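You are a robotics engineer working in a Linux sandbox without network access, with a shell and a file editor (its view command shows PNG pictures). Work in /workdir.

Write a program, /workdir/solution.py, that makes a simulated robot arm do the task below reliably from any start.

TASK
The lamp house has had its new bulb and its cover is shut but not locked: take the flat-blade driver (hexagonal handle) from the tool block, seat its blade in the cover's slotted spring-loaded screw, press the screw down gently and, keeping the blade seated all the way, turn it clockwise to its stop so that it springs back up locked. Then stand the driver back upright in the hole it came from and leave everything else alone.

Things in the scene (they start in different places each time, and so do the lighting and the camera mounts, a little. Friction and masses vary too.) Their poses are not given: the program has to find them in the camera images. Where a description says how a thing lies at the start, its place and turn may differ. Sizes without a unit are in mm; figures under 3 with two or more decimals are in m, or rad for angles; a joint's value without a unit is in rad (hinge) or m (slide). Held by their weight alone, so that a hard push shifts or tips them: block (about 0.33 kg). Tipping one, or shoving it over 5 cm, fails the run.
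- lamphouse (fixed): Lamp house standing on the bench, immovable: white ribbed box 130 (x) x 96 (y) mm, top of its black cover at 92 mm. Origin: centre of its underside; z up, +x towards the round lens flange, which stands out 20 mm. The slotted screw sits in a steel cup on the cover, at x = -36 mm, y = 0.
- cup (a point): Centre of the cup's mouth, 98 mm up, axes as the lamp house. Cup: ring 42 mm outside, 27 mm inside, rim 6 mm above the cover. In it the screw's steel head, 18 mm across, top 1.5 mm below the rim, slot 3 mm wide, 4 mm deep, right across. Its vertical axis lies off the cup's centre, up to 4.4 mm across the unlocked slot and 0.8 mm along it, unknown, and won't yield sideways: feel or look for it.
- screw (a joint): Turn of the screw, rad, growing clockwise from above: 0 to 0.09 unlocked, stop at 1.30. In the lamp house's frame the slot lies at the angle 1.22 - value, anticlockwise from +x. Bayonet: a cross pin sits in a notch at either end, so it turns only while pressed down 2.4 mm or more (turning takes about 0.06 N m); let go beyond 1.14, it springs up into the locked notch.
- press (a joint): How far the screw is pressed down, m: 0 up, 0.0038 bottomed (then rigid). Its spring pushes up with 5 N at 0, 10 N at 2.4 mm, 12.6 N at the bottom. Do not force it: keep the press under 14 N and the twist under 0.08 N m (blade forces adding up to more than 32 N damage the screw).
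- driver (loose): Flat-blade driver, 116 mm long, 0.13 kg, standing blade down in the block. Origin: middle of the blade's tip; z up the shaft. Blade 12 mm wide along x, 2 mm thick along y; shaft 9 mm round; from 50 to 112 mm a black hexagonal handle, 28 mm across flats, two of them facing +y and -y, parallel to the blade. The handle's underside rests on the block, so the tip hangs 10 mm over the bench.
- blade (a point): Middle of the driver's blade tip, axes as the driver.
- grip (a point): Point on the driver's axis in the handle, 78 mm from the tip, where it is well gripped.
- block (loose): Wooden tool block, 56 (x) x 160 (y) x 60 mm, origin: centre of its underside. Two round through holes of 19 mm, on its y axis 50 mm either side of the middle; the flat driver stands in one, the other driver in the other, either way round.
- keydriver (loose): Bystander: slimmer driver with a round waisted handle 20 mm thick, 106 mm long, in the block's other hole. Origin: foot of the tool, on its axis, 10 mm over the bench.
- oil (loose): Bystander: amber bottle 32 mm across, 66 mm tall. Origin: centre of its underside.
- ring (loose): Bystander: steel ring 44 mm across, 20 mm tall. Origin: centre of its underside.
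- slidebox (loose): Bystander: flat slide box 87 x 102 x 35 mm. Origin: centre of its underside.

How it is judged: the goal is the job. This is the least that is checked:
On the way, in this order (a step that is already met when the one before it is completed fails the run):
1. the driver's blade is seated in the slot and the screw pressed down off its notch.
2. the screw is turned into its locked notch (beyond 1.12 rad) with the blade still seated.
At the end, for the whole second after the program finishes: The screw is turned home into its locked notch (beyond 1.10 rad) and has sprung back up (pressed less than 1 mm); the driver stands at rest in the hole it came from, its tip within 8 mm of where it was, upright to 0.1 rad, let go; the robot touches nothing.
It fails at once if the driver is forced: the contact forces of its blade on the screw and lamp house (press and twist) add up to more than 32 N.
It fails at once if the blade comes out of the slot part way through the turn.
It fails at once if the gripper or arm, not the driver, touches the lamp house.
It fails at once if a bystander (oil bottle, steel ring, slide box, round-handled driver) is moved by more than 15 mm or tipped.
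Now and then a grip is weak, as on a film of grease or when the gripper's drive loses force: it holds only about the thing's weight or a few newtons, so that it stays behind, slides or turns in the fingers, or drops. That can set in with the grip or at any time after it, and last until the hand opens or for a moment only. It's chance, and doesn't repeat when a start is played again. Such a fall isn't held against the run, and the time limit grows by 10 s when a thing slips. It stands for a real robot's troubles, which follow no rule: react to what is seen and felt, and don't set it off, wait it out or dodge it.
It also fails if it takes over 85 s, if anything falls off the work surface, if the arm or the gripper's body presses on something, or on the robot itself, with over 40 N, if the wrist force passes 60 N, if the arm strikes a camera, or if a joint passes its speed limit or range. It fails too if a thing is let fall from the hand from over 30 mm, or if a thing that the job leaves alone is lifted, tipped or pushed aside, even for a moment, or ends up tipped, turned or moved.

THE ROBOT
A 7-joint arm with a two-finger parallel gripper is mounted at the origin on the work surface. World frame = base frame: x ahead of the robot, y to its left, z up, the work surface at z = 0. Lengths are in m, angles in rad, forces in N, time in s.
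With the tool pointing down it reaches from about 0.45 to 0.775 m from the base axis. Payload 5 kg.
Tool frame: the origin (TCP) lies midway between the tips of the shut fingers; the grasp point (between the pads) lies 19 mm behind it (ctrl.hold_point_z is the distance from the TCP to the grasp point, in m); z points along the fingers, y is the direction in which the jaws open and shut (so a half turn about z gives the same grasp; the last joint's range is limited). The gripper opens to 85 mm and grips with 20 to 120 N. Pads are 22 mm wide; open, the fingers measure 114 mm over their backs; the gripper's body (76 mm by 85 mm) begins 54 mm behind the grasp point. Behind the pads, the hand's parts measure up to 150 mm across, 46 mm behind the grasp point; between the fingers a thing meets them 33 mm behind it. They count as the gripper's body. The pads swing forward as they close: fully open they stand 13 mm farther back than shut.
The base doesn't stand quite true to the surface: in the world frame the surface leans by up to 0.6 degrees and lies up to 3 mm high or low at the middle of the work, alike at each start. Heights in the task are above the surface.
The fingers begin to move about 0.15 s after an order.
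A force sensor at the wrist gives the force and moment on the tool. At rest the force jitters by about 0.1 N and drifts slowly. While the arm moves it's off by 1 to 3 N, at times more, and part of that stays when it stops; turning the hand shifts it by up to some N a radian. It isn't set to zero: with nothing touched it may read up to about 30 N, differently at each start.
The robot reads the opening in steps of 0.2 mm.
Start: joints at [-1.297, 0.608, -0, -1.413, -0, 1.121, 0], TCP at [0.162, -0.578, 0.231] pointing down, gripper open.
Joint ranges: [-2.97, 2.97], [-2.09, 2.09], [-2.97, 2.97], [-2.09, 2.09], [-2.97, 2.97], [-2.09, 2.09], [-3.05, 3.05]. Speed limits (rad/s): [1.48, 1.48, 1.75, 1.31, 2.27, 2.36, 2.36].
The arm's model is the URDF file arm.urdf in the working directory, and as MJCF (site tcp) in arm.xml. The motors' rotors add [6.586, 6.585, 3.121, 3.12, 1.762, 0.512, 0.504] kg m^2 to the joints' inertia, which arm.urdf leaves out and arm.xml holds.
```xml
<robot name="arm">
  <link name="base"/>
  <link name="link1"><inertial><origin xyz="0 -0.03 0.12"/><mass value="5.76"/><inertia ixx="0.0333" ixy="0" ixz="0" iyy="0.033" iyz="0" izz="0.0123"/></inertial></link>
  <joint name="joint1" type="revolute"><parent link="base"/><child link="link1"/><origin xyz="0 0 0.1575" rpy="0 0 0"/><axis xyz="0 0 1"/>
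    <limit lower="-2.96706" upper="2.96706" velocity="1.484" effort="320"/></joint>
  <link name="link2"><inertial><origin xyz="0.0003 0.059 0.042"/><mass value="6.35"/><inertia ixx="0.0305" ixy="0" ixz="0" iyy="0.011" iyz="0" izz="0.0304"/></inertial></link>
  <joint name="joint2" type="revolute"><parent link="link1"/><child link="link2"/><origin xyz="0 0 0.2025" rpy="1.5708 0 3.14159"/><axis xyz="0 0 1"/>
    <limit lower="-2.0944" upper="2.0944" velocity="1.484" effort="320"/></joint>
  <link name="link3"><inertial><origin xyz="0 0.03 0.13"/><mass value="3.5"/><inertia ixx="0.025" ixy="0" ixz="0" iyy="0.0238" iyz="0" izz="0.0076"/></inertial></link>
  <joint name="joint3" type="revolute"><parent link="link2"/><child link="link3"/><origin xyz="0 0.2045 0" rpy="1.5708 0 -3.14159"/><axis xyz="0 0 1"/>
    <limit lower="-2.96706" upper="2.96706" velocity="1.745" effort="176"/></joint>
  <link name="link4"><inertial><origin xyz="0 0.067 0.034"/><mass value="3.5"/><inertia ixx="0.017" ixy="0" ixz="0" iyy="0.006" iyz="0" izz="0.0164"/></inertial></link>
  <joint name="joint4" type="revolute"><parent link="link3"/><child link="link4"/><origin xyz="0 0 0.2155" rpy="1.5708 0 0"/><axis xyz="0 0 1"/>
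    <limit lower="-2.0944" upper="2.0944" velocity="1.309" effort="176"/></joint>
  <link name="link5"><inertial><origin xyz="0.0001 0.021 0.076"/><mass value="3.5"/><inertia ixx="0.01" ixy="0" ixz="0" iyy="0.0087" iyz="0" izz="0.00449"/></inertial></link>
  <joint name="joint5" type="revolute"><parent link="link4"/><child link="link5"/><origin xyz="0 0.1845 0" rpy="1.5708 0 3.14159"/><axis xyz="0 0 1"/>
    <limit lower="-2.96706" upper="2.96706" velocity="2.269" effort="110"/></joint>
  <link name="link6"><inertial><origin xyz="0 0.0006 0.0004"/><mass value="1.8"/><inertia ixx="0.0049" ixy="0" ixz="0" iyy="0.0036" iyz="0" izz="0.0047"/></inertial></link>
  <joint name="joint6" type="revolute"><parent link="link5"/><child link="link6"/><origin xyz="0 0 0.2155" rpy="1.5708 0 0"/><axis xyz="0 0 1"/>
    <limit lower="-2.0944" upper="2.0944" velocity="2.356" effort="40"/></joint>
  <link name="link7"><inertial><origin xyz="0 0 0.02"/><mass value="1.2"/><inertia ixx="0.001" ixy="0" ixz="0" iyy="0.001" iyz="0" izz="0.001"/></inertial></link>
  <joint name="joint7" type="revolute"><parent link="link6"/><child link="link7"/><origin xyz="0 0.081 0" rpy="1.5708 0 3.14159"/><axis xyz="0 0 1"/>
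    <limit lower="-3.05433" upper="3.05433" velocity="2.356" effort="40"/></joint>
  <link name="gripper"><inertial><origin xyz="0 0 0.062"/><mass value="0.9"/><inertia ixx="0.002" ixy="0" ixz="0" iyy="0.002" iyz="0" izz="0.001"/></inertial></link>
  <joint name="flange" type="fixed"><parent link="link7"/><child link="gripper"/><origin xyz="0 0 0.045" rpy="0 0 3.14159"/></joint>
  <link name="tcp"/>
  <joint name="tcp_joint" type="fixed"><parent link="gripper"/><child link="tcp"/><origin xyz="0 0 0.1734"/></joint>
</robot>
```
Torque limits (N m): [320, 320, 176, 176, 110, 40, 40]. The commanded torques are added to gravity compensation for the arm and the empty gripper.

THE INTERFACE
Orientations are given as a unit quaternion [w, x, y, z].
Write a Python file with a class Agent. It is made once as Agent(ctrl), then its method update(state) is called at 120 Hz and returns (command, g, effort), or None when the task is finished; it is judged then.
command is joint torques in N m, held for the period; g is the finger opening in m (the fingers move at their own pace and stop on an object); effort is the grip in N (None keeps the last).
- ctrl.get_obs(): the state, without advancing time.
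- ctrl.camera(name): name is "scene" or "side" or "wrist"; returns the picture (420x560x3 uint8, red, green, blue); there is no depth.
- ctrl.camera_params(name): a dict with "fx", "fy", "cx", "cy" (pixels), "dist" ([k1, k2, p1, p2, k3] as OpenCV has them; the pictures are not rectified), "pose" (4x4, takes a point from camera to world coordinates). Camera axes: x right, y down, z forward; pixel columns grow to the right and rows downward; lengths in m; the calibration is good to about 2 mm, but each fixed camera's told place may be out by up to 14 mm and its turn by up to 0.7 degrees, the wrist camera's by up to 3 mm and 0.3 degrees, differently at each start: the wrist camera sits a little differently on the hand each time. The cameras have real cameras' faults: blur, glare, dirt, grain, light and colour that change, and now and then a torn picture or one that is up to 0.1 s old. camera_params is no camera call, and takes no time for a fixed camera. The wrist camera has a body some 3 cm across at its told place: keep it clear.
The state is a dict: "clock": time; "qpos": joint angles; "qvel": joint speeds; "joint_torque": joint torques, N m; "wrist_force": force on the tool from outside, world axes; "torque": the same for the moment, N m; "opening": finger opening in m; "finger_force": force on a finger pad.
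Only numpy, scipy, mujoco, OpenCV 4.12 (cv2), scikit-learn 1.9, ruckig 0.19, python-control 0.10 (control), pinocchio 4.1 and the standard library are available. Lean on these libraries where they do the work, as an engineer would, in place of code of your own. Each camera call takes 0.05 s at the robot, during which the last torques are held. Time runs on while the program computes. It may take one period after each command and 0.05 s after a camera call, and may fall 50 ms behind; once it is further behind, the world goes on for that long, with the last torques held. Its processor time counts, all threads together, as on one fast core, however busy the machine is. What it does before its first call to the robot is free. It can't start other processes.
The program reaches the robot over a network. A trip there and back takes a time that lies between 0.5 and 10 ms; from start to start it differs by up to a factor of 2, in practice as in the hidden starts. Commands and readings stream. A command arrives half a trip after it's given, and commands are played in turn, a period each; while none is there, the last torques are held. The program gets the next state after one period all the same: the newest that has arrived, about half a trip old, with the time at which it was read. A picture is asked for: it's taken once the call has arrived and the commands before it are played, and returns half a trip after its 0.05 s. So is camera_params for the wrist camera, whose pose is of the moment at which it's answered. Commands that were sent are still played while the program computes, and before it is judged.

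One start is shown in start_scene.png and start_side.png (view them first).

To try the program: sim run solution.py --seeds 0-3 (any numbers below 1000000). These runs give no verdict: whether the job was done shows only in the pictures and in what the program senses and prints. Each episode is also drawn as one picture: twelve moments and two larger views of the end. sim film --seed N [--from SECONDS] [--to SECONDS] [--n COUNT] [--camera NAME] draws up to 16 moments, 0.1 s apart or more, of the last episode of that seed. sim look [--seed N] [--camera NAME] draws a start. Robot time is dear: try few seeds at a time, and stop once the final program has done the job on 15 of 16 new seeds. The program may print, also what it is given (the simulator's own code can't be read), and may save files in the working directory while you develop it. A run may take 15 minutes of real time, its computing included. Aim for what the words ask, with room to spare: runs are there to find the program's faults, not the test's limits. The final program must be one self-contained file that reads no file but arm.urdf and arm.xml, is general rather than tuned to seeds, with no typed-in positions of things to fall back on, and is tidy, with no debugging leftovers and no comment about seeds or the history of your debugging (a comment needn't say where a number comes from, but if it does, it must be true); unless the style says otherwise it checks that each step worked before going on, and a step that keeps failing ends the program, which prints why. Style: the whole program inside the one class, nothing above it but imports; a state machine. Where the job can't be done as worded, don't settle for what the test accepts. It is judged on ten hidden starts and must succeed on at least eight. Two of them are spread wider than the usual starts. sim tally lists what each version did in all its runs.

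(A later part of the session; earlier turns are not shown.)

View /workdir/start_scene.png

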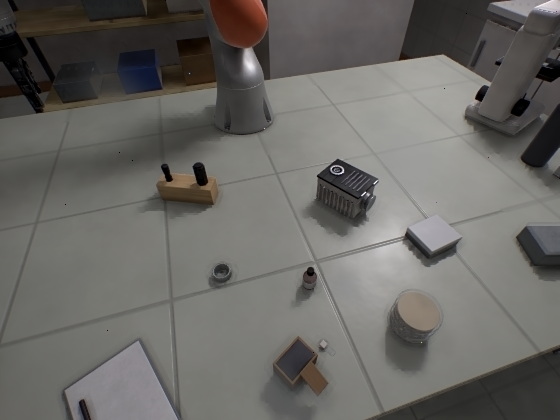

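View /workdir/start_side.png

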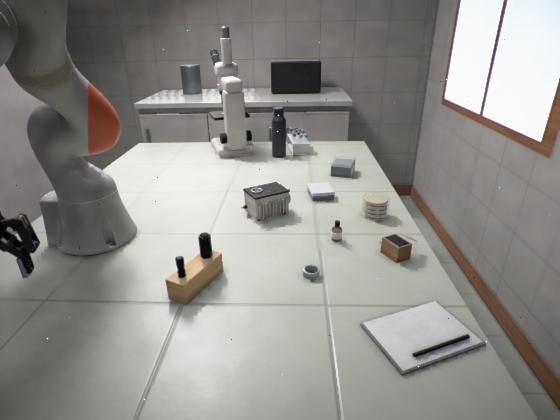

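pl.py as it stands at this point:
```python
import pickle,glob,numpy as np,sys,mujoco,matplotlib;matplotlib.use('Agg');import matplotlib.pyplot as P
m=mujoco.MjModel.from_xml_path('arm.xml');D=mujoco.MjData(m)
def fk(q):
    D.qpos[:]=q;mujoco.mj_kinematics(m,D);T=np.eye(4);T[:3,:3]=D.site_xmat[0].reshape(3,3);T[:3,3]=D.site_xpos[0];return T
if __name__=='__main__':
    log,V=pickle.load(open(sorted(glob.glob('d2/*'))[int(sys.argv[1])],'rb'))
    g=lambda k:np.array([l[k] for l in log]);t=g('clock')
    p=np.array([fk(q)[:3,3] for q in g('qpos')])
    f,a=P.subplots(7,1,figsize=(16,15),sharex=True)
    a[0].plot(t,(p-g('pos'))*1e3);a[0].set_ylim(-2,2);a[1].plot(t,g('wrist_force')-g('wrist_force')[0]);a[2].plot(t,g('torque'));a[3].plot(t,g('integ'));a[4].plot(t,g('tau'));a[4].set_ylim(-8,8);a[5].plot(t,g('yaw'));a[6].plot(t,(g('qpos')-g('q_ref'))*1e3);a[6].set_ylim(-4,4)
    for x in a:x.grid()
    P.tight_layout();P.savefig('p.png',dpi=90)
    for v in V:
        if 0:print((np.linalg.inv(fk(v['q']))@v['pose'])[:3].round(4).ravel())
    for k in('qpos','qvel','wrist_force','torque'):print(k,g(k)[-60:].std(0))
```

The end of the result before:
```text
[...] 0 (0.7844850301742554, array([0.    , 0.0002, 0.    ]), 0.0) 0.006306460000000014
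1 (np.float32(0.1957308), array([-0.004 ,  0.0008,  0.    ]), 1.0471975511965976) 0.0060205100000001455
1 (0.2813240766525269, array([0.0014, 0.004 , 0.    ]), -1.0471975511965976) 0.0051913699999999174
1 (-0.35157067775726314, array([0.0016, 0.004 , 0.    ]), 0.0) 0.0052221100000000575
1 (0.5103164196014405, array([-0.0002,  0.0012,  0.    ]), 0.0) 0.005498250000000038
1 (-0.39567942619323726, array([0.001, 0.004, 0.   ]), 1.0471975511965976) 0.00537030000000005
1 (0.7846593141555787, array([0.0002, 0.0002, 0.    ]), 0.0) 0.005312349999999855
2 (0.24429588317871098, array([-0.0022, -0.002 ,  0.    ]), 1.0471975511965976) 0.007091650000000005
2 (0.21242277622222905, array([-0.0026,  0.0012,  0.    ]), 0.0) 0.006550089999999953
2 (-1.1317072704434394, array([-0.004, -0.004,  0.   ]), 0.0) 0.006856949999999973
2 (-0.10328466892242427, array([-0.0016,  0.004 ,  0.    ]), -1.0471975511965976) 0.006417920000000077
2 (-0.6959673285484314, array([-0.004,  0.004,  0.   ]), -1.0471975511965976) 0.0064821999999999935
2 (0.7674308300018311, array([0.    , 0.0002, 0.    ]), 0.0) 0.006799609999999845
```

```bash
cd /workdir; sim run dev.py --seeds 6-7
cat > pl2.py <<'E'
import pickle,glob,numpy as np,sys,matplotlib;matplotlib.use('Agg');import matplotlib.pyplot as P
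from pl import fk
f=sorted(glob.glob('d3/*'))[int(sys.argv[1])] if len(sys.argv[1])<4 else glob.glob(f'd3/*{sys.argv[1]}*')[0]
log,V=pickle.load(open(f,'rb'))
if len(sys.argv)>2: log=[l for l in log if float(sys.argv[2])<l['clock']<float(sys.argv[3])]
else: log=[l for l in log if l['name'] in('seat','press','turn','regrip','ease_off')]
g=lambda k:np.array([l[k] for l in log]);t=g('clock');L=g('load')
p=np.array([fk(q)[:3,3] for q in g('qpos')])
f,a=P.subplots(7,1,figsize=(16,14),sharex=True)
m=np.median(p,0)
a[0].plot(t,(p-m)[:,:2]*1e3);a[0].set_ylim(-2,2);a[1].plot(t,p[:,2]*1e3);a[1].plot(t,g('pos')[:,2]*1e3)
if len(sys.argv)<3:a[1].set_ylim(p[:,2].min()*1e3-1,p[:,2].min()*1e3+10)
a[2].plot(t,L[:,:3]);a[3].plot(t,np.c_[-L[:,4],L[:,3]]/.24);a[4].plot(t,L[:,5]);a[5].plot(t,g('yaw'));a[6].plot(t,g('opening')*1e3);a[6].plot(t,g('finger_force'))
for x,n in zip(a,'xy z F side twist yaw grip'.split()):x.grid();x.set_ylabel(n)
n=g('name')
for i in np.nonzero(n[1:]!=n[:-1])[0]:
    for x in a:x.axvline(t[i],c='k',lw=.5)
    a[0].text(t[i],1.5,n[i+1])
P.tight_layout();P.savefig('p.png',dpi=90)
E
python pl2.py 0
```

View /workdir/p.png

```text
seed 6: ran (66.74 s, 0.75 s of it while the program computed)
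  peaks (forces smoothed over 0.04 s; joint_speed as a share of its limit): {'wrist_N': 5.76, 'joint_speed': 0.76}
  printed:
      look lift (-0.5380619287490844, array([-0.0026,  0.004 ,  0.    ]), 1.0471975511965976)
      look lift (-0.6422667622566223, array([-0.0002,  0.004 ,  0.    ]), 1.0471975511965976)
      look lift (-0.4911219000816345, array([-0.0016,  0.004 ,  0.    ]), 1.0471975511965976)
    20.3 s: blade not where it should be; next: put_back
      look lift (-0.36389197111129756, array([-0.002,  0.004,  0.   ]), 1.0471975511965976)
      look lift (-0.12373681068420406, array([-0.0014,  0.004 ,  0.    ]), 1.0471975511965976)
      look lift (-0.353311550617218, array([-0.0022,  0.004 ,  0.    ]), 1.0471975511965976)
    31.6 s: blade not where it should be; next: put_back
      look lift (-0.41314740180969234, array([-0.0016,  0.004 ,  0.    ]), 1.0471975511965976)
      look lift (-0.2781515836715698, array([-0.002,  0.004,  0.   ]), 1.0471975511965976)
      look lift (-0.5610845804214477, array([-0.0022,  0.004 ,  0.    ]), 1.0471975511965976)
    42.8 s: blade not where it should be; next: put_back
      look lift (-0.5503378629684448, array([-0.0012,  0.004 ,  0.    ]), 1.0471975511965976)
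      look lift (-0.5395724296569824, array([-0.001,  0.004,  0.   ]), 1.0471975511965976)
      look lift (-0.6455723166465759, array([-0.004,  0.004,  0.   ]), 1.0471975511965976)
    54.0 s: blade not where it should be; next: put_back
      look lift (-0.5625078797340393, array([-0.0012,  0.0026,  0.    ]), -1.0471975511965976)
      look lift (-0.6006439447402954, array([-0.0004,  0.004 ,  0.    ]), 1.0471975511965976)
      look lift (-0.4430150508880615, array([-0.0016,  0.004 ,  0.    ]), 1.0471975511965976)
    65.1 s: gave up: blade not where it should be
    /workdir/d3/1799222017097.pkl start@0.0 survey@0.1 locate_screw@1.2 locate_driver@10.9 grip@15.8 lift@18.3 put_back@20.3 let_go@22.8 locate_driver@24.2 grip@27.1 lift@29.6 put_back@31.6 let_go@34.0 locate_driver@35.4 grip@38.3 lift@40.8 put_back@42.8 let_go@45.2 locate_driver@46.6 grip@49.5 lift@52.0 put_back@54.0 let_go@56.4 locate_driver@57.8 grip@60.6 lift@63.2 {'screw': array([0.5383, 0.1378, 0.1002]), 'handle': array([ 0.5832, -0.0258,  0.1234])}
seed 7: ran (50.63 s, 0.36 s of it while the program computed)
  peaks (forces smoothed over 0.04 s; joint_speed as a share of its limit): {'wrist_N': 11.05, 'joint_speed': 0.76}
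  printed:
      look lift (0.6391132354736329, array([-0.0002,  0.0002,  0.    ]), 0.0)
    stop felt at 1.319 rad, twist 0.038 -> 0.053 N m
    slot seen at a turn of 1.314 rad
    49.1 s: done: screw locked, driver back 0.5 mm from where it was
    /workdir/d3/1799222017112.pkl start@0.0 survey@0.1 locate_screw@0.6 locate_driver@10.6 grip@15.8 lift@18.3 carry@20.1 seat@25.3 press@29.9 turn@31.1 ease_off@38.2 check_lock@39.9 put_back@40.9 let_go@47.0 check_driver@48.4 {'screw': array([0.5467, 0.2098, 0.0992]), 'handle': array([ 0.416 , -0.2434,  0.1235])}
seed 6 drawn, picture: /workdir/pics/film_25_6.png
seed 7 drawn, picture: /workdir/pics/film_25_7.png
2 run
numpy/_core/fromnumeric.py:3860: RuntimeWarning: Mean of empty slice.
  return _methods._mean(a, axis=axis, dtype=dtype,
numpy/_core/_methods.py:144: RuntimeWarning: invalid value encountered in scalar divide
  ret = ret.dtype.type(ret / rcount)
Traceback (most recent call last):
  File "/workdir/pl2.py", line 11, in <module>
    a[0].plot(t,(p-m)[:,:2]*1e3);a[0].set_ylim(-2,2);a[1].plot(t,p[:,2]*1e3);a[1].plot(t,g('pos')[:,2]*1e3)
                ~~~~~^^^^^^
IndexError: too many indices for array: array is 1-dimensional, but 2 were indexed
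```

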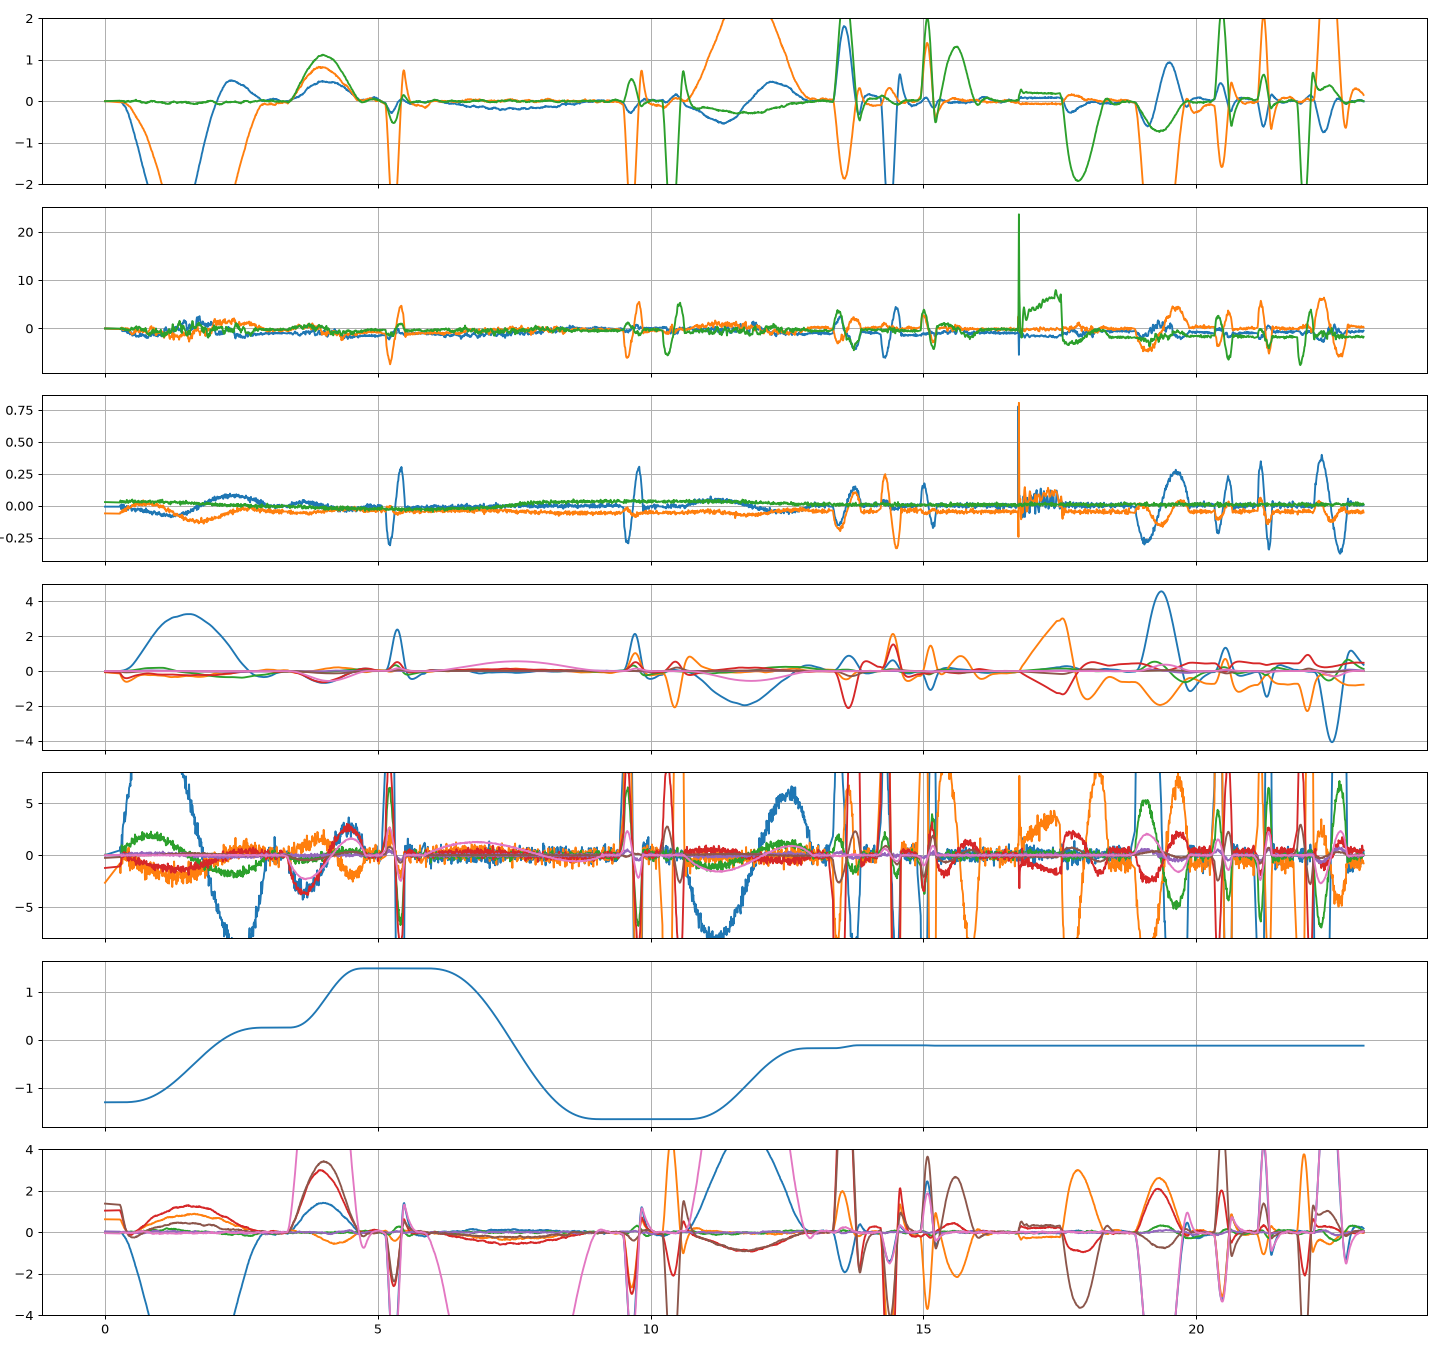

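```bash
cd /workdir; python pl2.py 1; cat > t7.py <<'E'
import pickle,glob,numpy as np,cv2,sys
W=[]
for f in sorted(glob.glob('d3/*')):
    log,V=pickle.load(open(f,'rb'))
    v=[v for v in V if v['tag']=='lift'][0]
    W.append(cv2.resize(v['image'][140:340,120:320],None,fx=3,fy=3,interpolation=cv2.INTER_CUBIC))
cv2.imwrite('m.png',np.hstack(W)[...,::-1])
E
python t7.py
```

View /workdir/p.png

View /workdir/m.png

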